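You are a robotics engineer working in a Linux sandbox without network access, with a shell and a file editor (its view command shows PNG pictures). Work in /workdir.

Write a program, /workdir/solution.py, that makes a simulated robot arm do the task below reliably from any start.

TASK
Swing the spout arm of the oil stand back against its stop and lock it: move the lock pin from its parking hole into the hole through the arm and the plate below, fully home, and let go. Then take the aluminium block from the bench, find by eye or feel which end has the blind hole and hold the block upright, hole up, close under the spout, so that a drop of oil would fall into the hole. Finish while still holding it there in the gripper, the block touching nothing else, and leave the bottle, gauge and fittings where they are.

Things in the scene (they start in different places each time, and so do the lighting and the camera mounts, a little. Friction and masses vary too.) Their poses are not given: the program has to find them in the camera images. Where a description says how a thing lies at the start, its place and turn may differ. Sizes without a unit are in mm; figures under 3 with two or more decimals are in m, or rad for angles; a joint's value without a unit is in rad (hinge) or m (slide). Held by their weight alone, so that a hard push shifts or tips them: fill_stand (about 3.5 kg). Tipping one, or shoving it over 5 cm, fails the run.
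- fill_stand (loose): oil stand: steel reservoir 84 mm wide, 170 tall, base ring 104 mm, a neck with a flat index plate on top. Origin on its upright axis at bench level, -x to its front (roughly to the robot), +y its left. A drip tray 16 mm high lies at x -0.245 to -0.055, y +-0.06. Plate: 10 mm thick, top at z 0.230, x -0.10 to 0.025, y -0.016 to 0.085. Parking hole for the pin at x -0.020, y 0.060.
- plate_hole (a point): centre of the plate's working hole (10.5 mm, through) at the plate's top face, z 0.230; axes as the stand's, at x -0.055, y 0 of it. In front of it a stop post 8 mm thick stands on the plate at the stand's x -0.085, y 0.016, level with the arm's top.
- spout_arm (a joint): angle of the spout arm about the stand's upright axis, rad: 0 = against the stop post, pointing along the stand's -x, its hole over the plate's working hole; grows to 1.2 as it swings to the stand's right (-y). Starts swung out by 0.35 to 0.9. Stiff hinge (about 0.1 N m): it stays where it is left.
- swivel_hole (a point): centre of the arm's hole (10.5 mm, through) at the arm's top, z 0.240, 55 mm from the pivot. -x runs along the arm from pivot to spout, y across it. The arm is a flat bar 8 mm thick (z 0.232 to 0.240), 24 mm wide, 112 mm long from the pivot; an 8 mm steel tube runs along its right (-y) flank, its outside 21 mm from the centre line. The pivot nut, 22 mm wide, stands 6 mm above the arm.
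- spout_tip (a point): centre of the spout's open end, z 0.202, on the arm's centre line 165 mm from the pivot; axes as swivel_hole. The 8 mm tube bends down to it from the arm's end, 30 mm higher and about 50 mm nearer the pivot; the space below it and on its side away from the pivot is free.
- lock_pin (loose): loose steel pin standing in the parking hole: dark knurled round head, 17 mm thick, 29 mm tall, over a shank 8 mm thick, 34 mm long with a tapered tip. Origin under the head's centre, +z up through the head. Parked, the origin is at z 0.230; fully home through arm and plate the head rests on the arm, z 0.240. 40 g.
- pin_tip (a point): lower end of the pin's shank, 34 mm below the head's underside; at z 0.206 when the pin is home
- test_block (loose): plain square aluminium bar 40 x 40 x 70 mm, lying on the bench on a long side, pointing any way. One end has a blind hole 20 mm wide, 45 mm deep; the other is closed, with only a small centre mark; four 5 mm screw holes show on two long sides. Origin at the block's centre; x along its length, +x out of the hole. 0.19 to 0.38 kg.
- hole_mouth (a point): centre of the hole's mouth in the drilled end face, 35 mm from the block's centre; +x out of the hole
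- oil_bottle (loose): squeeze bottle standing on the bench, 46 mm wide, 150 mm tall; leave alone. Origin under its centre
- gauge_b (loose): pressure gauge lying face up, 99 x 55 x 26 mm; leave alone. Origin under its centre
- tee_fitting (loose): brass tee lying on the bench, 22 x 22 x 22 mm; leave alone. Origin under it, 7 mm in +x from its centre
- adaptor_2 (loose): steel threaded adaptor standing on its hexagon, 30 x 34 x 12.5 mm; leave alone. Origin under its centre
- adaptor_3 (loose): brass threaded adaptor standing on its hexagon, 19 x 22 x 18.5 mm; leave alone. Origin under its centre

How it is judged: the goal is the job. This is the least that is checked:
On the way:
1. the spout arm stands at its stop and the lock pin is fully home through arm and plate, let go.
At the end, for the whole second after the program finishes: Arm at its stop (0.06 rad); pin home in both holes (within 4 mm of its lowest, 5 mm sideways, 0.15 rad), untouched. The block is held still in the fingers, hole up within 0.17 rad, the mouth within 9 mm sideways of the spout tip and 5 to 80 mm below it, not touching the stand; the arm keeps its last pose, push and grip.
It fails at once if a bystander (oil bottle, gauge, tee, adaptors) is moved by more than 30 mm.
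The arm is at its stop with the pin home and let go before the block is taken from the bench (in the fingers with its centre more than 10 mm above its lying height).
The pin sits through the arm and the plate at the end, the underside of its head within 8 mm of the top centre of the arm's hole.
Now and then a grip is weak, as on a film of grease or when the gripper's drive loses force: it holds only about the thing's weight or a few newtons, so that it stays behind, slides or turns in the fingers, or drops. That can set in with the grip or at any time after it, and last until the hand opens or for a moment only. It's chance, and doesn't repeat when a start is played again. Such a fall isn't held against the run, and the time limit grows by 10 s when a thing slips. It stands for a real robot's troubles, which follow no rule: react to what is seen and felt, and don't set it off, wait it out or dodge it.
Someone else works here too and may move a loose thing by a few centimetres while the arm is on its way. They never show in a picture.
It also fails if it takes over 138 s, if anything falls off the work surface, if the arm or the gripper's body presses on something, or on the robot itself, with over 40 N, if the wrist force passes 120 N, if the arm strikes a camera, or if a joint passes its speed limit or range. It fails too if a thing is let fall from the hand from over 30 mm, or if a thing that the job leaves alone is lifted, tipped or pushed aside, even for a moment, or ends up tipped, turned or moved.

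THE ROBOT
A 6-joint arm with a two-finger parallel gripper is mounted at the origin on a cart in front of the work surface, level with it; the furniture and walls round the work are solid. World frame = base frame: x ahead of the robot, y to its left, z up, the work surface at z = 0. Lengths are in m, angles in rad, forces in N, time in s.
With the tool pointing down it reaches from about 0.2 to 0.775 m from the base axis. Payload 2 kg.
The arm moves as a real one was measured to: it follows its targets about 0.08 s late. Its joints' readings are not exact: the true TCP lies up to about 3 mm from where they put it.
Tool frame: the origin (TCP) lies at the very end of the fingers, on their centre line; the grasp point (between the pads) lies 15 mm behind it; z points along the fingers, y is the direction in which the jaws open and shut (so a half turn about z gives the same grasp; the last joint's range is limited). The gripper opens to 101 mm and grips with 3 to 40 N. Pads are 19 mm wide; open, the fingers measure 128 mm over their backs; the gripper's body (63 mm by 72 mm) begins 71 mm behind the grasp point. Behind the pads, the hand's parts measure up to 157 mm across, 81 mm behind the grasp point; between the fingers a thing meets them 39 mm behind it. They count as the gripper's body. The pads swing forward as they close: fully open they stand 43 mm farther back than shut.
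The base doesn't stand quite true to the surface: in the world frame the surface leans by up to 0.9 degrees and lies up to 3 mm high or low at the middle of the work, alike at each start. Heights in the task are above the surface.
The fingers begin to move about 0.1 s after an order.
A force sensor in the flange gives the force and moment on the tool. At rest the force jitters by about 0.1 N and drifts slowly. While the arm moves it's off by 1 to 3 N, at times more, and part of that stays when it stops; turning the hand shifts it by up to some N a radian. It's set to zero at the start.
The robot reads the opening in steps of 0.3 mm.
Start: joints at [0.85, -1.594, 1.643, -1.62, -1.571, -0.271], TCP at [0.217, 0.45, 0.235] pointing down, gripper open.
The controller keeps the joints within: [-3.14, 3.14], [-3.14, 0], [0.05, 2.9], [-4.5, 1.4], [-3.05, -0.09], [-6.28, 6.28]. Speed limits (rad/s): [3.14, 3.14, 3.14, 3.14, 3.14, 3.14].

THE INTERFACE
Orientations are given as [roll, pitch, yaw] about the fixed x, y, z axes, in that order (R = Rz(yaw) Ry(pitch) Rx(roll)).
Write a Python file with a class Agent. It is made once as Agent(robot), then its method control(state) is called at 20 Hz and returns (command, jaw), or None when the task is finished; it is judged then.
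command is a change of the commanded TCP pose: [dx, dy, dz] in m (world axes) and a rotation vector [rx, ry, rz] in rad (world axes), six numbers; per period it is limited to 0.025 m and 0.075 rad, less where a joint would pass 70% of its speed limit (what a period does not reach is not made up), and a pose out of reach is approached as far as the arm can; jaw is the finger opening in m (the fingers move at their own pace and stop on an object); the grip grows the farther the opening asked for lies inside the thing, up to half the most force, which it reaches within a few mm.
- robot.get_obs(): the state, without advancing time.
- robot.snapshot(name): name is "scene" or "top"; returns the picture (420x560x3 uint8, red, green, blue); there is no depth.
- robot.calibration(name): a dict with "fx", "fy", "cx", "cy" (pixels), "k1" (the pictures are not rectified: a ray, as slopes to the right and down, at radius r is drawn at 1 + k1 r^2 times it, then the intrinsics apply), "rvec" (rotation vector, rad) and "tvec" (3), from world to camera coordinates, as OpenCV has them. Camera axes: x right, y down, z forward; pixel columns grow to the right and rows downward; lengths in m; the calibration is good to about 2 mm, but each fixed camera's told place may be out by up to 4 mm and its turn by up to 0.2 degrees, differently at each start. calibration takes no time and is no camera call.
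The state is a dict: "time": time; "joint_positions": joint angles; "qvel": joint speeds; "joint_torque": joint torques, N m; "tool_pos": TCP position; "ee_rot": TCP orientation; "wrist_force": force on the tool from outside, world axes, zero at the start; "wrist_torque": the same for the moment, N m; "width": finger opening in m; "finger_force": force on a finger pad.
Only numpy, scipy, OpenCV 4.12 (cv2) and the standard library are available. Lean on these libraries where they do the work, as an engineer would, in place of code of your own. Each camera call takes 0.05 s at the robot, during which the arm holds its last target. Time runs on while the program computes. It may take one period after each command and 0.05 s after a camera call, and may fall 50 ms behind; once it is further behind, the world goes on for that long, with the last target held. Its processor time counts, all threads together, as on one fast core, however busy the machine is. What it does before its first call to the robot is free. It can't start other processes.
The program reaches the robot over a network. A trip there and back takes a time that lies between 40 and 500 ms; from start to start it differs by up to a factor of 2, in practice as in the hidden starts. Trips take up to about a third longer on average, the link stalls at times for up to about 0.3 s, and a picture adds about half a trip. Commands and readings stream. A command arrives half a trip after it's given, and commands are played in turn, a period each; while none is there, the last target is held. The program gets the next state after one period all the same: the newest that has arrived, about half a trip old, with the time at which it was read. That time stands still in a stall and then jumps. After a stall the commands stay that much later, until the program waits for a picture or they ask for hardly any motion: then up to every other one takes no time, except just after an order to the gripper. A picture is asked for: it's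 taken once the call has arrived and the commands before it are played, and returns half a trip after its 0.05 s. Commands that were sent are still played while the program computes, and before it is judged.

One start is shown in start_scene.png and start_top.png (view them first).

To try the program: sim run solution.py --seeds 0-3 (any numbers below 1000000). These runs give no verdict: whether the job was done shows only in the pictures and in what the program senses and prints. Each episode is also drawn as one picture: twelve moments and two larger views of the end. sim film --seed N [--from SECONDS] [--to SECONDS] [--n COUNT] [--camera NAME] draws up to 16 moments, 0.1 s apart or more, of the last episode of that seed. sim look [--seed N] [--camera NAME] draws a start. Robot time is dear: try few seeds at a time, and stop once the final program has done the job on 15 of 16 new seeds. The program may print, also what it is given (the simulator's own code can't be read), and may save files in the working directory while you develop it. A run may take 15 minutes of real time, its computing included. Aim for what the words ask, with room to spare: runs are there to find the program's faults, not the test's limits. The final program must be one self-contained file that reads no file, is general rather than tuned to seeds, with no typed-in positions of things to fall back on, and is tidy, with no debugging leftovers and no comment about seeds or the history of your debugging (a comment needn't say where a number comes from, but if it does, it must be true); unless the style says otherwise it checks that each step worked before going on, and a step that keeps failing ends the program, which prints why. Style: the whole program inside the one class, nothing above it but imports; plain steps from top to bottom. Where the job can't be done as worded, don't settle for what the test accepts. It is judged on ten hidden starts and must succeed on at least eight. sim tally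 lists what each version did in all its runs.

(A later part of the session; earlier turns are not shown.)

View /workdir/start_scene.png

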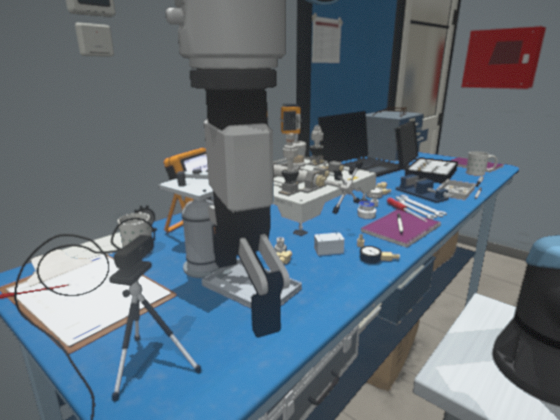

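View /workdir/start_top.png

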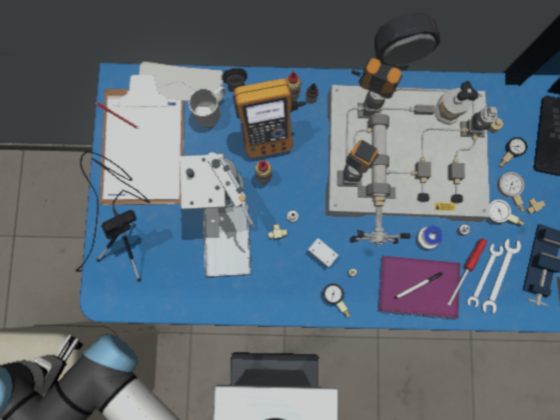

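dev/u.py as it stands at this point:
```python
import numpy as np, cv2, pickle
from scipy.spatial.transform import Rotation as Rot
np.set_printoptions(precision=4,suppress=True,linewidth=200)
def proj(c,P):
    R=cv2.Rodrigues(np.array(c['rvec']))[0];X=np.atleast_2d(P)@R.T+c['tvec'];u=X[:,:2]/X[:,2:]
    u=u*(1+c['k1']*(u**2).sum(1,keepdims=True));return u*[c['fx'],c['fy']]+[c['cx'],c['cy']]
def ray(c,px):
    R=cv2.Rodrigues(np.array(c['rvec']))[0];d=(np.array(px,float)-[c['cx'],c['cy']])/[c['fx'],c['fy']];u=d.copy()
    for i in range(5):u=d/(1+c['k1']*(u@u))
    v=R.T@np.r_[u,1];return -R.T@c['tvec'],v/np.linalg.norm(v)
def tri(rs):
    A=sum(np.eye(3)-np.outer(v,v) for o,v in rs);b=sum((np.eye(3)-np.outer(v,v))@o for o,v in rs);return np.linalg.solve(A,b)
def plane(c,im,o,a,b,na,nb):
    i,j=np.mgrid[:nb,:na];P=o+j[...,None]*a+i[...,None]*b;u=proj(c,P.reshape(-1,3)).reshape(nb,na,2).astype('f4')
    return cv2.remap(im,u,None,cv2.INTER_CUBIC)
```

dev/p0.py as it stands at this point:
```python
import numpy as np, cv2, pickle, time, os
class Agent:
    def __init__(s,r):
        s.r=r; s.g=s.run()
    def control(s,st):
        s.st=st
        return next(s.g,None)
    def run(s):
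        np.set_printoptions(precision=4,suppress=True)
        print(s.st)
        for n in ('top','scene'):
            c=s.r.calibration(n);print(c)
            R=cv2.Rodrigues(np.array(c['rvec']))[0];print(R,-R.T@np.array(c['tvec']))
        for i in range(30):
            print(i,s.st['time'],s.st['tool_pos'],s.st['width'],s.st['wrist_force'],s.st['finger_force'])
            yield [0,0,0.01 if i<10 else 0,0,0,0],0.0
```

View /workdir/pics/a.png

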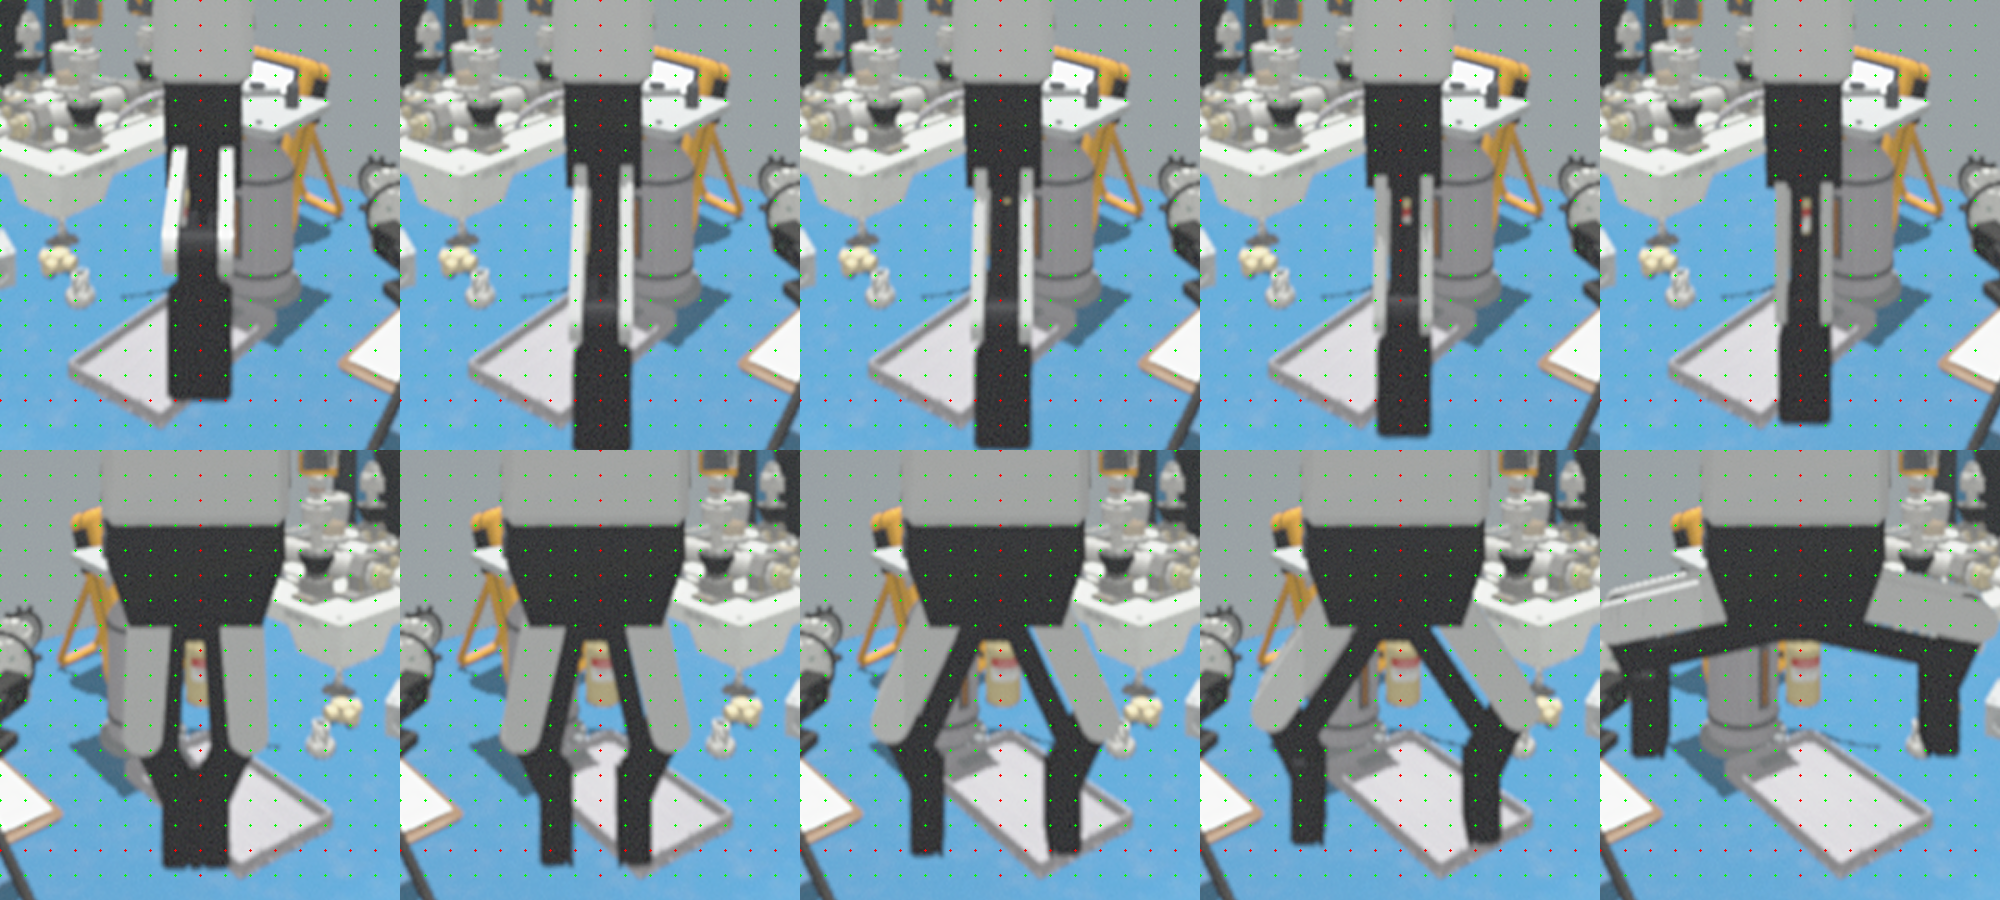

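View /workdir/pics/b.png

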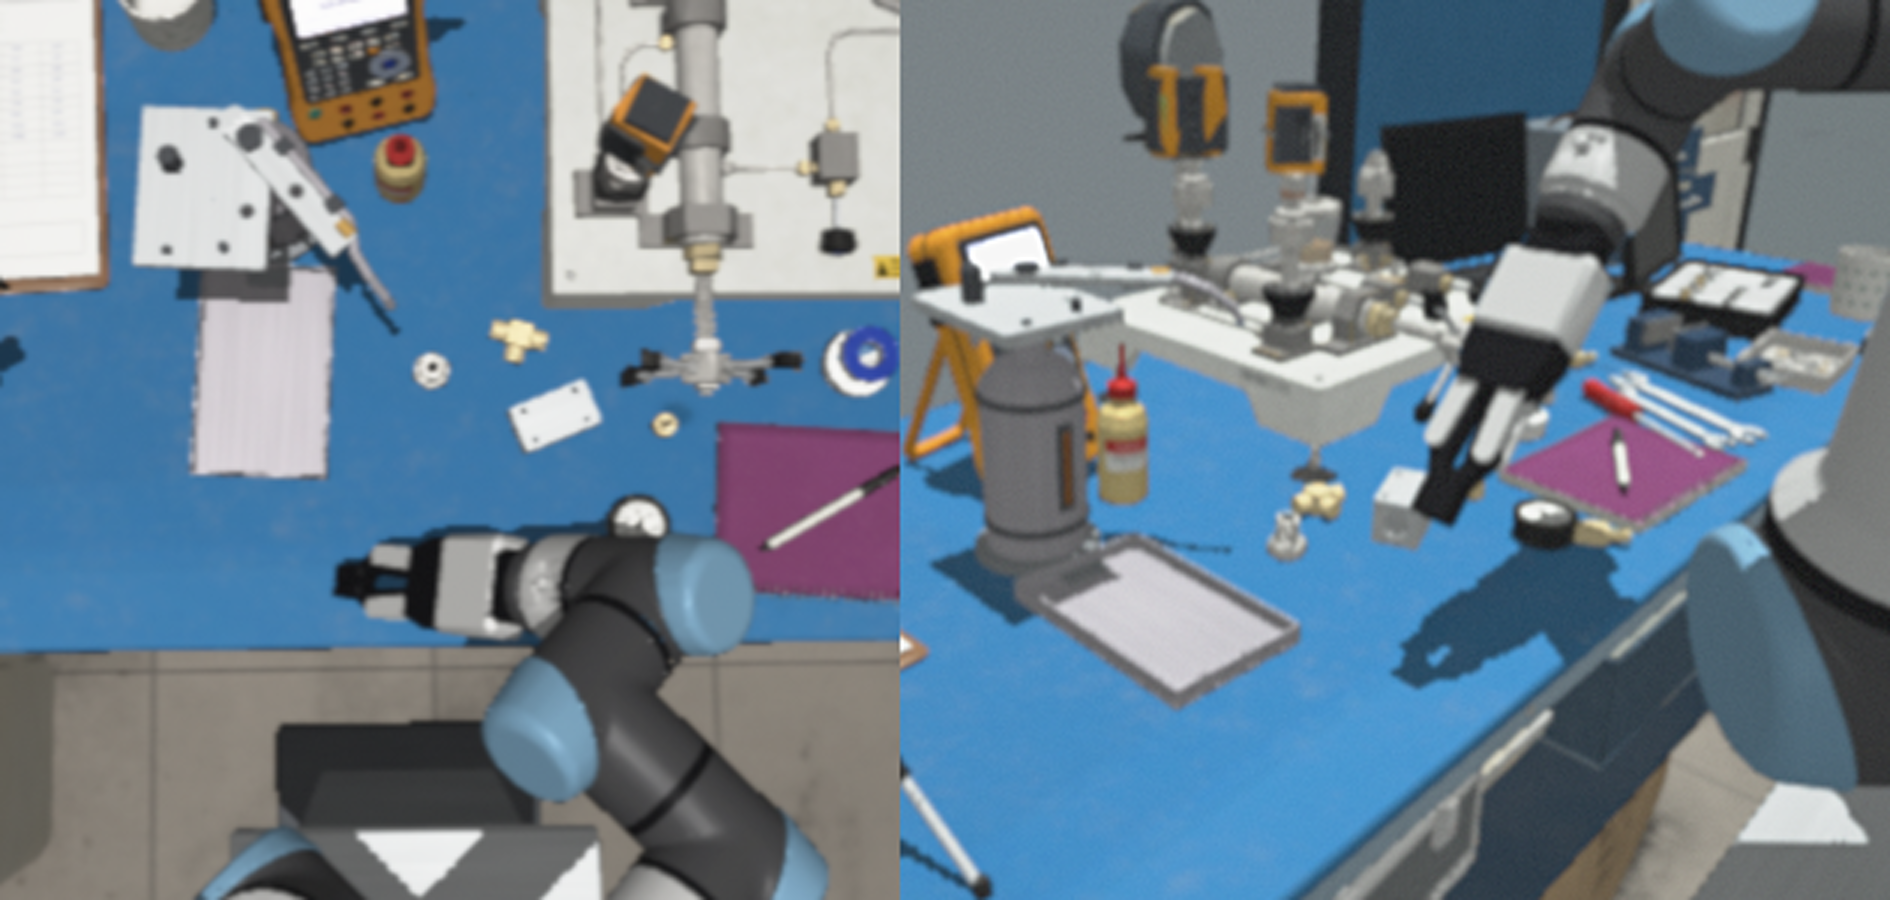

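```bash
cd /workdir; cat >> dev/u.py <<'E'
DH=[(0.1625,0,np.pi/2),(0,-0.425,0),(0,-0.3922,0),(0.1333,0,np.pi/2),(0.0997,0,-np.pi/2),(0.333,0,0)]
def fk(q):
    T=np.diag([-1.,-1,1,1]);o=[]
    for t,(d,a,al) in zip(q,DH):
        c,s,ca,sa=np.cos(t),np.sin(t),np.cos(al),np.sin(al)
        T=T@np.array([[c,-s*ca,s*sa,a*c],[s,c*ca,-c*sa,a*s],[0,sa,ca,d],[0,0,0,1]]);o.append(T)
    return o
E
python3 - <<'E'
import sys;sys.path.insert(0,'dev')
from u import *
from scipy.optimize import least_squares
cal,rec=pickle.load(open('data/a0.pkl','rb'))
for t,s in [((360.7,225.7),(344,216.7)),((366.7,220),(344,216.7)),((385.5,222),(170+(1445-900)/3,80+325/3)),((150+170/3,100+152/3),(170+72/3,80+266/3)),((150+135/3,100+263/3),(170+115/3,80+335/3)),((150+555/3,100+293/3),(170+420/3,80+388/3)),((150+655/3,100+108/3),(170+398/3,80+90/3))]:
    P=tri([ray(cal['top'],t),ray(cal['scene'],s)]);print(P,proj(cal['top'],P)-t,proj(cal['scene'],P)-s)
for r in (rec[0],rec[-1]):
    st=r[3];T=fk(st['joint_positions'])[-1];print(T[:3,3]-st['tool_pos']);print(T[:3,:3].T@Rot.from_euler('xyz',st['ee_rot']).as_matrix())
v=plane(cal['top'],rec[0][2],np.array([.73,.27,.235]),np.array([0,-.00025,0]),np.array([-.00025,0,0]),1100,900)
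cv2.imwrite('pics/a.png',np.hstack([v,cv2.resize(rec[-1][2][140:230,170:290],None,fx=7.5,fy=10,interpolation=cv2.INTER_CUBIC)])[...,::-1])
for sp in [(.44,.2),(.44,.08),(.5,.17),(.5,.27),(.57,.08),(.57,.22)]:
  for h in (60,70,80,90):
    z=np.array([np.cos(np.radians(h)),np.sin(np.radians(h)),0]);p=np.r_[sp,.142]+.012*z
    f=lambda q:np.r_[fk(q)[-1][:3,3]-p,fk(q)[-1][:3,2]-z,q[5]]
    q=least_squares(f,[-.6,-1.4,2.1,-.7,-.5,0]).x;o=fk(q);print(sp,h,q,'W',o[4][:3,3],'w1',o[2][:3,3])
E
```

View /workdir/pics/a.png

```text
[ 0.5307 -0.1917  0.0878] [[-0.7564 -1.1281]] [[1.2652 0.1375]]
[ 0.5447 -0.2099  0.0793] [[-0.3367 -0.5024]] [[0.5547 0.062 ]]
[ 0.5349 -0.2377  0.1576] [[-2.2605 -3.3606]] [[3.561  0.2882]]
[0.6829 0.1782 0.2568] [[-0.7087 -0.5655]] [[0.9466 0.2213]]
[0.6014 0.2058 0.2293] [[0.1882 0.1597]] [[-0.2806 -0.0595]]
[ 0.5993 -0.1268  0.1079] [[-0.6501 -0.8491]] [[0.9862 0.1308]]
[ 0.6797 -0.174   0.3618] [[-0.0031 -0.0038]] [[0.0037 0.0006]]
[ 0.0005 -0.0005 -0.    ]
[[ 0.  1.  0.]
 [-1.  0. -0.]
 [-0. -0.  1.]]
[-0.0006 -0.0008 -0.    ]
[[ 0.  1.  0.]
 [-1.  0.  0.]
 [ 0. -0.  1.]]
(0.44, 0.2) 60 [-0.7494 -1.4198  2.4737 -1.0539 -0.2258  0.    ] W [ 0.2795 -0.078   0.142 ] w1 [ 0.1887 -0.1756  0.2417]
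(0.44, 0.2) 70 [-0.6947 -1.3109  2.3181 -1.0071 -0.3456  0.    ] W [ 0.3302 -0.1016  0.142 ] w1 [ 0.2449 -0.204   0.2417]
(0.44, 0.2) 80 [-0.632  -1.2106  2.1584 -0.9478 -0.4574  0.    ] W [ 0.3843 -0.1161  0.142 ] w1 [ 0.3055 -0.2237  0.2417]
(0.44, 0.2) 90 [-0.5648 -1.1156  1.9966 -0.881  -0.5648  0.    ] W [ 0.44  -0.121  0.142] w1 [ 0.3687 -0.2336  0.2417]
(0.44, 0.08) 60 [-1.0161 -1.3165  2.3265 -1.01   -0.4925  0.    ] W [ 0.2795 -0.198   0.142 ] w1 [ 0.1662 -0.2682  0.2417]
(0.44, 0.08) 70 [-0.9329 -1.2171  2.1691 -0.9521 -0.5839  0.    ] W [ 0.3302 -0.2216  0.142 ] w1 [ 0.2231 -0.301   0.2417]
(0.44, 0.08) 80 [-0.851  -1.1248  2.0126 -0.8878 -0.6765  0.    ] W [ 0.3843 -0.2361  0.142 ] w1 [ 0.284  -0.324   0.2417]
(0.44, 0.08) 90 [-0.77   -1.0374  1.8575 -0.82   -0.77    0.    ] W [ 0.44  -0.241  0.142] w1 [ 0.3472 -0.3367  0.2417]
(0.5, 0.17) 60 [-0.6915 -1.2911  2.2876 -0.9965 -0.1679  0.    ] W [ 0.3395 -0.108   0.142 ] w1 [ 0.2545 -0.2107  0.2417]
(0.5, 0.17) 70 [-0.655  -1.1924  2.1282 -0.9358 -0.3059  0.    ] W [ 0.3902 -0.1316  0.142 ] w1 [ 0.309  -0.2374  0.2417]
(0.5, 0.17) 80 [-0.6068 -1.0961  1.9624 -0.8662 -0.4323  0.    ] W [ 0.4443 -0.1461  0.142 ] w1 [ 0.3682 -0.2556  0.2417]
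(0.5, 0.17) 90 [-0.5514 -1.0014  1.792  -0.7906 -0.5514  0.    ] W [ 0.5   -0.151  0.142] w1 [ 0.4302 -0.2645  0.2417]
(0.5, 0.27) 60 [-0.4269 -1.322   2.3347 -1.0128  0.0967  0.    ] W [ 0.3395 -0.008   0.142 ] w1 [ 0.2843 -0.1293  0.2417]
(0.5, 0.27) 70 [-0.4284 -1.228   2.187  -0.959  -0.0793  0.    ] W [ 0.3902 -0.0316  0.142 ] w1 [ 0.3348 -0.1529  0.2417]
(0.5, 0.27) 80 [-0.4065 -1.1323  2.0256 -0.8933 -0.232   0.    ] W [ 0.4443 -0.0461  0.142 ] w1 [ 0.3916 -0.1686  0.2417]
(0.5, 0.27) 90 [-0.3701 -1.0358  1.8546 -0.8188 -0.3701  0.    ] W [ 0.5   -0.051  0.142] w1 [ 0.4518 -0.1753  0.2417]
(0.57, 0.08) 60 [-0.7478 -1.1182  2.0011 -0.8829 -0.2242  0.    ] W [ 0.4095 -0.198   0.142 ] w1 [ 0.3189 -0.2957  0.2417]
(0.57, 0.08) 70 [-0.7128 -1.0215  1.8287 -0.8071 -0.3638  0.    ] W [ 0.4602 -0.2216  0.142 ] w1 [ 0.373  -0.3225  0.2417]
(0.57, 0.08) 80 [-0.6682 -0.9237  1.648  -0.7243 -0.4937  0.    ] W [ 0.5143 -0.2361  0.142 ] w1 [ 0.4317 -0.3408  0.2417]
(0.57, 0.08) 90 [-0.6171 -0.8242  1.4595 -0.6353 -0.6171  0.    ] W [ 0.57  -0.241  0.142] w1 [ 0.4929 -0.3497  0.2417]
(0.57, 0.22) 60 [-0.4688 -1.1894  2.1231 -0.9337  0.0548  0.    ] W [ 0.4095 -0.058   0.142 ] w1 [ 0.3493 -0.1769  0.2417]
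(0.57, 0.22) 70 [-0.4648 -1.0966  1.9632 -0.8666 -0.1157  0.    ] W [ 0.4602 -0.0816  0.142 ] w1 [ 0.4005 -0.2008  0.2417]
(0.57, 0.22) 80 [-0.4424 -0.9999  1.7892 -0.7893 -0.2679  0.    ] W [ 0.5143 -0.0961  0.142 ] w1 [ 0.4572 -0.2166  0.2417]
(0.57, 0.22) 90 [-0.4077 -0.8999  1.6033 -0.7034 -0.4077  0.    ] W [ 0.57  -0.101  0.142] w1 [ 0.5171 -0.2234  0.2417]
```

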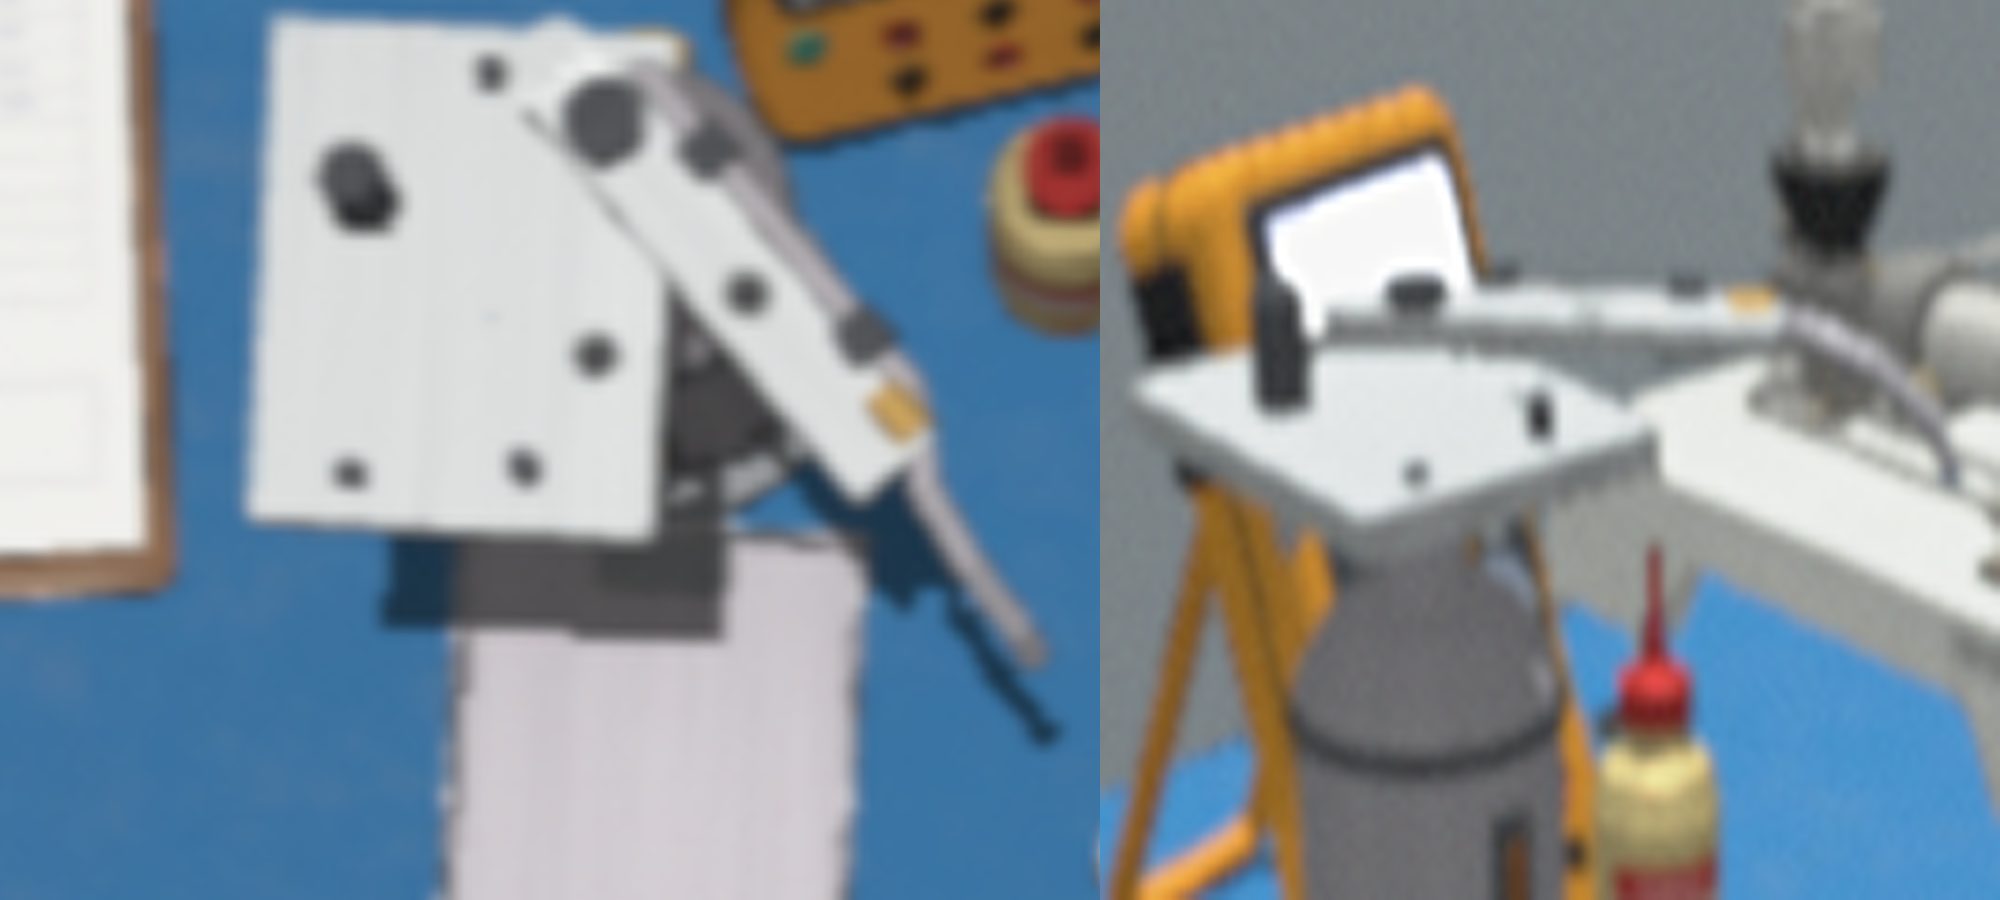

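```bash
cd /workdir; cat > solution.py <<'E'
import itertools

import cv2
import numpy as np
from scipy.optimize import differential_evolution
from scipy.spatial.transform import Rotation


class Agent:
    """Locks the oil stand's spout arm with its pin, then holds the block, hole up, under the spout.

    Poses are 4x4 matrices. The steps are generators that yield one command per period.
    """

    UP = np.array([0.0, 0.0, 1.0])

    # Points of the stand, in its own frame.
    PARKED = np.array([-0.020, 0.060, 0.230])
    HOME = np.array([-0.055, 0.0, 0.240])
    SPOUT = np.array([-0.165, 0.0, 0.202])
    OVER_STAND = 0.280

    BLOCK = np.array([0.035, 0.020, 0.020])  # half sizes
    PIN_HEAD = 0.017

    # How the inside of an outline looks against its outside.
    BRIGHT, DARK, EITHER = 0, 1, 2

    def __init__(self, robot):
        self.robot = robot
        self.random = np.random.default_rng(0)
        self.cameras = {}
        for name in ("top", "scene"):
            camera = dict(robot.calibration(name))
            camera["R"] = Rotation.from_rotvec(np.ravel(camera["rvec"])).as_matrix()
            camera["eye"] = -camera["R"].T @ np.ravel(camera["tvec"])
            self.cameras[name] = camera
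        self.state = robot.get_obs()
        self.target = self.tool_pose()
        self.jaw = 0.0
        self.stand = None
        self.arm_angle = None
        self.steps = self.job()

    def control(self, state):
        self.state = state
        try:
            return next(self.steps, None)
        except RuntimeError as reason:
            print(f"Stopped at {state['time']:.0f} s: {reason}")
            return None

    # ------------------------------------------------------------------ the job

    def job(self):
        yield from self.photograph("top")
        self.find_stand()
        yield from self.survey_stand()
        yield from self.swing_arm()
        yield from self.survey_stand()
        yield from self.take_pin(self.at(self.stand, self.PARKED))
        yield from self.insert_pin()
        yield from self.survey_stand()

    def survey_stand(self):
        self.jaw = 0.0
        show = self.stand @ self.hand_pose([-0.20, 0.07, 0.19], 1.3, 0.8)
        if self.target[2, 3] > 0.25:
            yield from self.move(self.stand @ self.hand_pose([-0.20, 0.07, self.OVER_STAND], 1.4, 0.5))
        yield from self.move(show)
        yield from self.photograph("top", "scene")
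        self.align_cameras()
        self.fit_stand(("top", "scene"), 0.012)
        self.fit_arm()

    def swing_arm(self):
        def pusher(angle, gap, z):
            return self.stand @ self.pose(yaw=angle) @ self.hand_pose([-0.075, -0.0305 - gap, z], np.pi / 2)

        yield from self.move(self.stand @ self.hand_pose([-0.20, 0.07, self.OVER_STAND], 1.4, 0.5))
        yield from self.move(pusher(self.arm_angle, 0.012, self.OVER_STAND))
        yield from self.photograph("scene")
        yield from self.move(pusher(self.arm_angle, 0.012, 0.224), speed=0.06)
        for angle in np.linspace(self.arm_angle + 0.16, 0.05, int(self.arm_angle / 0.018) + 7):
            yield self.command(pusher(min(angle, self.arm_angle), 0.075 * max(angle - self.arm_angle, 0), 0.224))
        yield from self.feel(self.stand[:3, 1] * 0.009, 0.003, 3.0)
        yield from self.move(pusher(0, 0.008, 0.226), speed=0.03)
        yield from self.move(pusher(0, 0.010, self.OVER_STAND))

    def take_pin(self, pin):
        heading = self.yaw(self.stand) + np.pi / 2
        self.jaw = 0.036
        yield from self.move(self.stand @ self.hand_pose([-0.20, 0.07, self.OVER_STAND], 1.4, 0.5))
        yield from self.move(self.hand_pose(pin + 0.045 * self.UP, heading))
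        yield from self.photograph("scene")
        yield from self.move(self.hand_pose(pin + 0.005 * self.UP, heading), speed=0.05)
        free = yield from self.rest_force()
        for self.jaw in np.linspace(0.030, self.PIN_HEAD - 0.008, 20):
            yield self.command(self.target)
        side = self.target[:3, 1]
        for _ in range(5):
            push = ((yield from self.rest_force()) - free) @ side
            if abs(push) < 1.5:
                break
            yield from self.shift(np.sign(push) * 0.001 * side)
        self.grasp = self.target.copy()
        yield from self.shift(0.064 * self.UP, speed=0.05)
        yield from self.photograph("scene")

    def insert_pin(self):
        yield from self.shift(self.stand[:3, :3] @ ((self.HOME - self.PARKED) * [1, 1, 0]), speed=0.08)
        yield from self.shift(-0.016 * self.UP, speed=0.03)
        yield from self.feel(-0.037 * self.UP, 0.010, 5.0)
        self.jaw = 0.034
        yield from self.wait(0.6)
        yield from self.shift(0.045 * self.UP, speed=0.08)

    # ------------------------------------------------------------------ moving and feeling

    def command(self, pose):
        """The command that takes the target to this pose in one period."""
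        turn = Rotation.from_matrix(pose[:3, :3] @ self.target[:3, :3].T).as_rotvec()
        change = np.r_[pose[:3, 3] - self.target[:3, 3], turn]
        self.target = pose
        return change, float(self.jaw)

    def wait(self, seconds):
        for _ in range(round(seconds * 20)):
            yield self.command(self.target)

    def move(self, goal, speed=0.2, limit=np.inf):
        """Go smoothly in a straight line. Returns False, having stopped, if the force changes by over limit."""
        start, force = self.target, self.state["wrist_force"]
        way = goal[:3, 3] - start[:3, 3]
        turn = Rotation.from_matrix(goal[:3, :3] @ start[:3, :3].T).as_rotvec()
        seconds = np.linalg.norm(np.r_[way / speed, turn / 0.85, 0.3])
        for phase in np.linspace(0, np.pi, int(seconds * 20) + 2)[1:]:
            share = (1 - np.cos(phase)) / 2
            pose = self.pose(start[:3, 3] + share * way)
            pose[:3, :3] = Rotation.from_rotvec(share * turn).as_matrix() @ start[:3, :3]
            yield self.command(pose)
            if np.linalg.norm(self.state["wrist_force"] - force) > limit:
                yield from self.move(self.tool_pose())
                return False
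        return True

    def shift(self, way, speed=0.2, limit=np.inf):
        return (yield from self.move(self.pose(way) @ self.target, speed, limit))

    def rest_force(self):
        """The mean wrist force once the readings have caught up with the commands."""
        yield from self.wait(0.4)
        readings = []
        for _ in range(4):
            yield self.command(self.target)
            readings.append(self.state["wrist_force"])
        return np.mean(readings, axis=0)

    def feel(self, way, speed, limit):
        """Creep along way. Returns True, standing where it was felt, if something resists with over limit."""
        free = yield from self.rest_force()
        start, length = self.target, np.linalg.norm(way)
        periods = int(length / speed * 20) + 1
        for period in range(1, periods + 9):
            yield self.command(self.pose(way * min(period / periods, 1)) @ start)
            if (free - self.state["wrist_force"]) @ way / length > limit:
                yield self.command(self.pose(self.state["tool_pos"] - self.target[:3, 3]) @ self.target)
                return True
        return False

    # ------------------------------------------------------------------ finding things

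    def find_stand(self):
        """Search the whole bench for the index plate in the top picture."""
        x, y = np.mgrid[-0.110:0.036:0.003, -0.021:0.097:0.003]
        plate = (x > -0.100) & (x < 0.025) & (y > -0.016) & (y < 0.085)
        for spot_x, spot_y, radius in ((0, 0, 0.011), (-0.055, 0, 0.005), (-0.085, 0.016, 0.005), (-0.016, 0.062, 0.009)):
            plate &= np.hypot(x - spot_x, y - spot_y) > radius
        matches = self.match(self.cameras["top"]["shades"][..., 0], plate, [x[0, 0], y[0, 0], 0.230], np.arange(-0.9, 0.91, 0.06))
        self.stand = matches[0][1]
        return self.fit_stand(("top",), 0.008, height=0)

    def fit_stand(self, views, reach, height=0.012):
        parts = [(self.box([-0.100, -0.016, 0.230], [0.025, 0.085, 0.230]), self.BRIGHT),
                 (self.cylinder([0, 0, 0.240], 0.0105, 0.006), self.DARK),
                 (self.cylinder([-0.085, 0.016, 0.230], 0.004, 0.010), self.DARK)]
        middle = self.pose([-0.04, 0.03, 0])
        parts = [(points - middle[:3, 3], look) for points, look in parts]
        pose, score = self.fit(self.stand @ middle, lambda eye: self.outlines(parts, eye), views, [reach, reach, height, 0, 0, 0.08])
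        self.stand = pose @ np.linalg.inv(middle)
        return score

    def fit_arm(self):
        parts = [(self.box([-0.112, -0.012, 0.240], [0.0, 0.012, 0.240]), self.BRIGHT),
                 (self.cylinder(self.HOME, 0.005, 0), self.DARK),
                 (self.cylinder([-0.0215, -0.015, 0.242], 0.006, 0), self.DARK),
                 (self.cylinder([-0.081, -0.015, 0.242], 0.006, 0), self.DARK)]
        angles = np.arange(-0.1, 1.25, 0.004)
        poses = self.stand @ np.array([self.pose(yaw=angle) for angle in angles])
        eye = self.eye_in(self.stand, "top")
        scores = np.mean([self.contrast("top", poses, self.outlines([part], eye)) for part in parts], axis=0)
        self.arm_angle = angles[scores.argmax()]
        return scores.max()

    def align_cameras(self):
        """Shift each camera so that it sees the shut fingertips where the joints say they are."""
        def fingertips(eye):
            edges = self.outlines([(self.box([-0.0095, -0.0135, -0.06], [0.0095, 0.0135, 0]), self.DARK)], eye)
            return edges[edges[:, 2] > -0.026]

        tool = self.tool_pose()
        for name, camera in self.cameras.items():
            frame = self.pose(tool[:3, 3])
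            frame[:3, :3] = camera["R"].T
            seen, score = self.fit(tool, fingertips, (name,), [0.012, 0.012, 0, 0, 0, 0], frame)
            camera["eye"] = camera["eye"] - (seen[:3, 3] - tool[:3, 3])

    # ------------------------------------------------------------------ pictures

    def photograph(self, *names):
        yield from self.wait(0.15)
        for name in names:
            picture = self.robot.snapshot(name).astype(np.float32)
            red, green, blue = cv2.split(picture)
            shades = cv2.merge([cv2.min(cv2.min(red, green), blue), cv2.max(cv2.max(red, green), blue)])
            self.cameras[name].update(picture=picture, shades=shades)
        self.state = self.robot.get_obs()

    def project(self, name, points):
        camera = self.cameras[name]
        local = ((points.reshape(-1, 3) - camera["eye"]) @ camera["R"].T).astype(np.float32)
        x, y = local[:, 0] / local[:, 2], local[:, 1] / local[:, 2]
        lens = 1 + camera["k1"] * (x * x + y * y)
        pixels = np.stack([x * lens * camera["fx"] + camera["cx"], y * lens * camera["fy"] + camera["cy"]], axis=1)
        return pixels.astype(np.float32).reshape(points.shape[:-1] + (2,))

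    def sample(self, name, image, points):
        """The image's values at a two-dimensional array of world points."""
        return cv2.remap(image, self.project(name, points), None, cv2.INTER_CUBIC, borderMode=cv2.BORDER_REPLICATE)

    def match(self, image, template, corner, yaws):
        """Best (score, pose) per yaw, best first, of a level template with 3 mm cells whose first lies at corner."""
        def detail(cells):
            return cv2.GaussianBlur(cells, (0, 0), 0.8) - cv2.GaussianBlur(cells, (0, 0), 4, borderType=cv2.BORDER_REPLICATE)

        template = detail(template.astype(np.float32))
        x, y = np.mgrid[-0.3:0.3:0.003, -0.3:0.3:0.003]
        grid = np.stack([x, y, np.full_like(x, corner[2])], axis=-1)
        matches = []
        for yaw in yaws:
            frame = self.pose([0.55, 0.05, 0], yaw)
            view = detail(self.sample("top", image, self.at(frame, grid)))
            scores = cv2.matchTemplate(view, template, cv2.TM_CCOEFF_NORMED)
            cell = np.unravel_index(scores.argmax(), scores.shape)
            matches.append((scores[cell], frame @ self.pose(grid[cell] - corner)))
        return sorted(matches, key=lambda match: -match[0])

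    def outlines(self, parts, eye):
        """Probes along the outlines of convex parts seen from eye: rows of inner point, outer point and look."""
        rows = []
        for points, look in parts:
            centre = points.mean(axis=0)
            sight = (centre - eye) / np.linalg.norm(centre - eye)
            across = np.linalg.svd(sight[None])[2][1:]
            flat = (points - eye) @ across.T / ((points - eye) @ sight)[:, None]
            hull = points[cv2.convexHull((1000 * flat).astype(np.float32), returnPoints=False).ravel()]
            for first, last in zip(hull, np.roll(hull, -1, axis=0)):
                normal = np.cross(last - first, sight)
                length = np.linalg.norm(normal)
                if length > 0.001:
                    normal *= 0.0018 / length * np.sign(normal @ (first - centre))
                    count = int(length / 0.005) + 1
                    line = first + np.outer((np.arange(count) + 0.5) / count, last - first)
                    rows.append(np.column_stack([line - normal, line + normal, np.full(count, look)]))
        return np.vstack(rows)

    def contrast(self, name, poses, edges):
        """For each pose, how clearly the picture shows the edges there, from 0 to 1."""
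        points = edges[:, :6].reshape(-1, 3) @ poses[:, :3, :3].transpose(0, 2, 1) + poses[:, None, :3, 3]
        shades = self.sample(name, self.cameras[name]["shades"], points)
        step = shades[:, 0::2] - shades[:, 1::2]
        low, high = step[..., 0], step[..., 1]
        step = np.choose(edges[:, 6].astype(int), [low, -high, np.maximum(abs(low), abs(high))]).clip(0)
        return (step / (step + 30)).mean(axis=1)

    def fit(self, guess, model, views, reach, frame=None, tries=300):
        """The pose near guess at which the model's edges show best, and their contrast there.

        reach bounds the shift and the turn along the axes of frame, by default the guess's own.
        """
        frame = guess if frame is None else frame
        reach = np.array(reach, float)
        free = np.flatnonzero(reach)
        edges = {name: model(self.eye_in(guess, name)) for name in views}

        def poses(shares):
            change = np.zeros((shares.shape[1], 6))
            change[:, free] = shares.T * reach[free]
            moves = np.tile(np.eye(4), (len(change), 1, 1))
            moves[:, :3, 3] = change[:, :3]
            moves[:, :3, :3] = Rotation.from_rotvec(change[:, 3:]).as_matrix()
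            return frame @ moves @ (np.linalg.inv(frame) @ guess)

        def cost(shares):
            trials = poses(shares)
            return -np.mean([self.contrast(name, trials, edges[name]) for name in views], axis=0)

        shares = self.random.uniform(-1, 1, (tries, len(free)))
        shares[0] = 0
        best = differential_evolution(cost, [(-1, 1)] * len(free), init=shares[np.argsort(cost(shares.T))[:30]],
                                      maxiter=30, tol=0.002, mutation=(0.3, 0.8), recombination=0.9, polish=False,
                                      vectorized=True, updating="deferred", seed=self.random)
        return poses(best.x[:, None])[0], -best.fun

    # ------------------------------------------------------------------ geometry

    @staticmethod
    def pose(place=(0, 0, 0), yaw=0.0, pitch=0.0, roll=0.0):
        pose = np.eye(4)
        pose[:3, :3] = Rotation.from_euler("xyz", [roll, pitch, yaw]).as_matrix()
        pose[:3, 3] = place
        return pose

    def hand_pose(self, place, heading, tilt=0.0):
        """Fingers tilted from straight down towards heading, the jaws level and across it."""
        return self.pose(place, heading, -tilt, np.pi)

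    def tool_pose(self):
        return self.pose(self.state["tool_pos"], *self.state["ee_rot"][::-1])

    def eye_in(self, pose, name):
        return self.at(np.linalg.inv(pose), self.cameras[name]["eye"])

    @staticmethod
    def at(pose, points):
        return np.asarray(points) @ pose[:3, :3].T + pose[:3, 3]

    @staticmethod
    def yaw(pose):
        return np.arctan2(pose[1, 0], pose[0, 0])

    @staticmethod
    def box(low, high):
        return np.unique(list(itertools.product(*zip(low, high))), axis=0)

    @staticmethod
    def cylinder(foot, radius, height):
        turns = np.arange(12) * np.pi / 6
        return np.array([[radius * np.cos(a), radius * np.sin(a), z] for z in {0, height} for a in turns]) + foot
E
cat > dev/wrap.py <<'E'

import pickle, time, os, inspect
np.set_printoptions(precision=4, suppress=True, linewidth=200)
def _f(v):
    if isinstance(v,np.ndarray) and v.shape==(4,4): return str(np.r_[v[:3,3],Rotation.from_matrix(v[:3,:3]).as_euler('xyz')])
    if isinstance(v,tuple): return ' '.join(_f(x) for x in v)
    if isinstance(v,(float,np.floating)): return '%.4f'%v
    return str(v)
class Agent(Base):
    def __init__(s, r):
        s.L=dict(cal={n:r.calibration(n) for n in('top','scene')},st=[],ph=[],fit=[],ev=[])
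        super().__init__(r)
    def control(s, st):
        try: o=super().control(st)
        except Exception:
            import traceback; print(traceback.format_exc()); o=None
        s.L['st'].append((st,s.target.copy(),s.jaw))
        if o is None: s.dump()
        return o
    def dump(s):
        k='%d'%(abs(s.L['cal']['top']['tvec'][0])*1e9%1e6)
        with open(f'/workdir/data/r{k}.pkl','wb') as f: pickle.dump(s.L,f)
        if not hasattr(s,'k'): s.k=k; print('LOG',k)
    def photograph(s,*n):
        yield from super().photograph(*n)
        for m in n:
            s.cameras[m]['i']=len(s.L['ph'])
            s.L['ph'].append((m,s.cameras[m]['picture'].astype('u1'),s.state,s.cameras[m]['eye'].copy()))
        s.dump()
    def fit(s,guess,model,views,*a,**k):
        t=time.process_time();p,sc=super().fit(guess,model,views,*a,**k)
        who=inspect.currentframe().f_back.f_code.co_name
        if VERB: print('      fit',who,views,_f(p),'d',np.round((p-guess)[:3,3]*1e3,1),'%.3f cpu %.2f'%(sc,time.process_time()-t))
        for m in views:
            e=model(s.eye_in(p,m)); s.L['fit'].append((who,s.cameras[m]['i'],s.project(m,s.at(p,(e[:,:3]+e[:,3:6])/2)),sc,p))
        return p,sc
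def _wrap(n):
    f=getattr(Base,n)
    if inspect.isgeneratorfunction(f):
        def g(s,*a,**k):
            t=s.state['time'];r=yield from f(s,*a,**k)
            s.L['ev'].append((n,t,s.state['time']))
            print('%.1f-%.1f'%(t,s.state['time']),n,'->',_f(r),('stand '+_f(s.stand)+' arm '+_f(s.arm_angle)) if n=='survey_stand' else 'tcp %s w %.4f'%(s.target[:3,3],s.state['width']));return r
    else:
        def g(s,*a,**k):
            t=time.process_time();r=f(s,*a,**k)
            if VERB or n in LOUD: print('   ',n,'->',_f(r),'cpu %.2f'%(time.process_time()-t))
            return r
    setattr(Agent,n,g)
LOUD=('hole_darkness','plan_grasp','find_pin','find_block')
for n,f in list(vars(Base).items()):
    if inspect.isfunction(f) and n not in '__init__ control job command wait move shift rest_force photograph project sample match outlines contrast fit hand_pose tool_pose eye_in block_edges pin_edges clearance clutter holding_pose gripping'.split(): _wrap(n)
E
cat > dev/go.sh <<'E'
#!/bin/bash
cd /workdir
(sed 's/^class Agent:/class Base:/' solution.py; echo "VERB=${V:-0}"; cat dev/wrap.py; [ -n "$X" ] && cat $X) > dev/run.py
sim run dev/run.py --seeds $1 | tee -a data/all.log
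E
chmod +x dev/go.sh
cat > dev/off.py <<'E'
import sys;sys.path[:0]=['/workdir','/workdir/dev']
from u import *
import solution,time
class Fake:
    def __init__(s,cal,st): s.cal=cal;s.st=st;s.im={}
    def calibration(s,n): return s.cal[n]
    def get_obs(s): return s.st
    def snapshot(s,n): return s.im[n]
def show(a,n,im,st=None,eye=None):
    a.robot.im[n]=im
    if st is not None:a.robot.st=st
    if eye is not None:a.cameras[n]['eye']=eye
    list(a.photograph(n))
def tile(im,px,txt='',h=45,k=4):
    c=px.mean(0).round().astype(int);o=c-h
    v=cv2.resize(cv2.getRectSubPix(np.ascontiguousarray(im[...,::-1]),(2*h+1,2*h+1),tuple(map(float,c))),None,fx=k,fy=k,interpolation=cv2.INTER_CUBIC)
    for p in px: cv2.circle(v,tuple(((p-o+.5)*k).astype(int).tolist()),1,(0,0,255),-1)
    cv2.putText(v,txt,(3,14),0,.5,(0,255,255),1);return v
def sheet(ts,f,n=5):
    ts=ts+[ts[0]*0]*(-len(ts)%n);cv2.imwrite(f,np.vstack([np.hstack(ts[i:i+n]) for i in range(0,len(ts),n)]))
E
cat > dev/t1.py <<'E'
from off import *
cal,rec=pickle.load(open('data/a0.pkl','rb'));ts=[]
for i in [*range(2,14),*range(15,27)]:
    a=solution.Agent(Fake(cal,rec[0][3]));im=cv2.imread(f'pics/look_{i}.png')[...,::-1];show(a,'top',im)
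    t=time.process_time();s=a.find_stand();t=time.process_time()-t;s2=a.fit_arm()
    print(i,a.stand[:3,3],'%.2f arm %.3f sc %.2f %.2f cpu %.2f'%(a.yaw(a.stand),a.arm_angle,s,s2,t),a.at(a.stand,a.SPOUT))
    P=np.vstack([a.at(a.stand,a.box([-.1,-.016,.23],[.025,.085,.23])),a.at(a.stand@a.pose(yaw=a.arm_angle),[a.HOME,a.SPOUT,[0,0,.246]])])
    ts.append(tile(im,a.project('top',P),str(i),55,3))
sheet(ts,'pics/a.png',6)
E
python3 dev/t1.py
```

View /workdir/pics/a.png

```text
2 [0.6    0.1627 0.    ] -0.18 arm 0.636 sc 0.61 0.55 cpu 0.10 [0.4377 0.1924 0.202 ]
3 [0.694  0.0257 0.    ] -0.16 arm 0.512 sc 0.59 0.49 cpu 0.14 [0.531  0.0517 0.202 ]
4 [0.6682 0.1154 0.    ] -0.20 arm 0.476 sc 0.67 0.50 cpu 0.15 [0.5066 0.1484 0.202 ]
5 [0.6976 0.1184 0.    ] -0.05 arm 0.748 sc 0.70 0.60 cpu 0.16 [0.5328 0.1269 0.202 ]
6 [0.5709 0.1802 0.    ] -0.09 arm 0.600 sc 0.62 0.54 cpu 0.14 [0.4065 0.1945 0.202 ]
7 [0.5825 0.0799 0.    ] -0.11 arm 0.372 sc 0.67 0.57 cpu 0.14 [0.4185 0.0976 0.202 ]
8 [0.6141 0.1285 0.    ] -0.03 arm 0.716 sc 0.65 0.53 cpu 0.15 [0.4492 0.133  0.202 ]
9 [0.565  0.1802 0.    ] -0.02 arm 0.796 sc 0.63 0.52 cpu 0.14 [0.4    0.1839 0.202 ]
10 [0.6741 0.1205 0.    ] -0.03 arm 0.396 sc 0.68 0.54 cpu 0.15 [0.5091 0.1252 0.202 ]
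11 [0.5935 0.1169 0.    ] 0.07 arm 0.368 sc 0.67 0.58 cpu 0.16 [0.4289 0.105  0.202 ]
12 [0.6029 0.1666 0.    ] -0.06 arm 0.428 sc 0.67 0.56 cpu 0.16 [0.4382 0.1773 0.202 ]
13 [0.5506 0.0269 0.    ] -0.48 arm 0.860 sc 0.63 0.52 cpu 0.15 [0.4044 0.1035 0.202 ]
15 [0.5768 0.049  0.    ] -0.40 arm 0.768 sc 0.69 0.61 cpu 0.15 [0.4249 0.1133 0.202 ]
16 [0.6846 0.1682 0.    ] -0.25 arm 0.836 sc 0.53 0.59 cpu 0.15 [0.5246 0.2085 0.202 ]
17 [0.5616 0.0866 0.    ] 0.11 arm 0.612 sc 0.65 0.58 cpu 0.17 [0.3976 0.0686 0.202 ]
18 [0.6077 0.189  0.    ] -0.17 arm 0.588 sc 0.54 0.53 cpu 0.16 [0.445  0.2164 0.202 ]
19 [0.6519 0.1039 0.    ] 0.12 arm 0.684 sc 0.70 0.63 cpu 0.15 [0.4881 0.084  0.202 ]
20 [0.5981 0.1414 0.    ] -0.19 arm 0.628 sc 0.63 0.50 cpu 0.15 [0.4361 0.1725 0.202 ]
21 [0.5898 0.1337 0.    ] -0.26 arm 0.576 sc 0.68 0.52 cpu 0.15 [0.4303 0.1761 0.202 ]
22 [0.6201 0.0856 0.    ] -0.32 arm 0.508 sc 0.67 0.57 cpu 0.15 [0.4633 0.137  0.202 ]
23 [0.7105 0.0215 0.    ] -0.22 arm 0.772 sc 0.58 0.46 cpu 0.15 [0.5497 0.0582 0.202 ]
24 [0.6674 0.1142 0.    ] -0.41 arm 0.868 sc 0.67 0.55 cpu 0.15 [0.5162 0.1803 0.202 ]
25 [0.5727 0.1755 0.    ] 0.02 arm 0.492 sc 0.63 0.54 cpu 0.16 [0.4077 0.1716 0.202 ]
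26 [0.6178 0.1276 0.    ] -0.29 arm 0.724 sc 0.66 0.50 cpu 0.14 [0.4596 0.1744 0.202 ]
```

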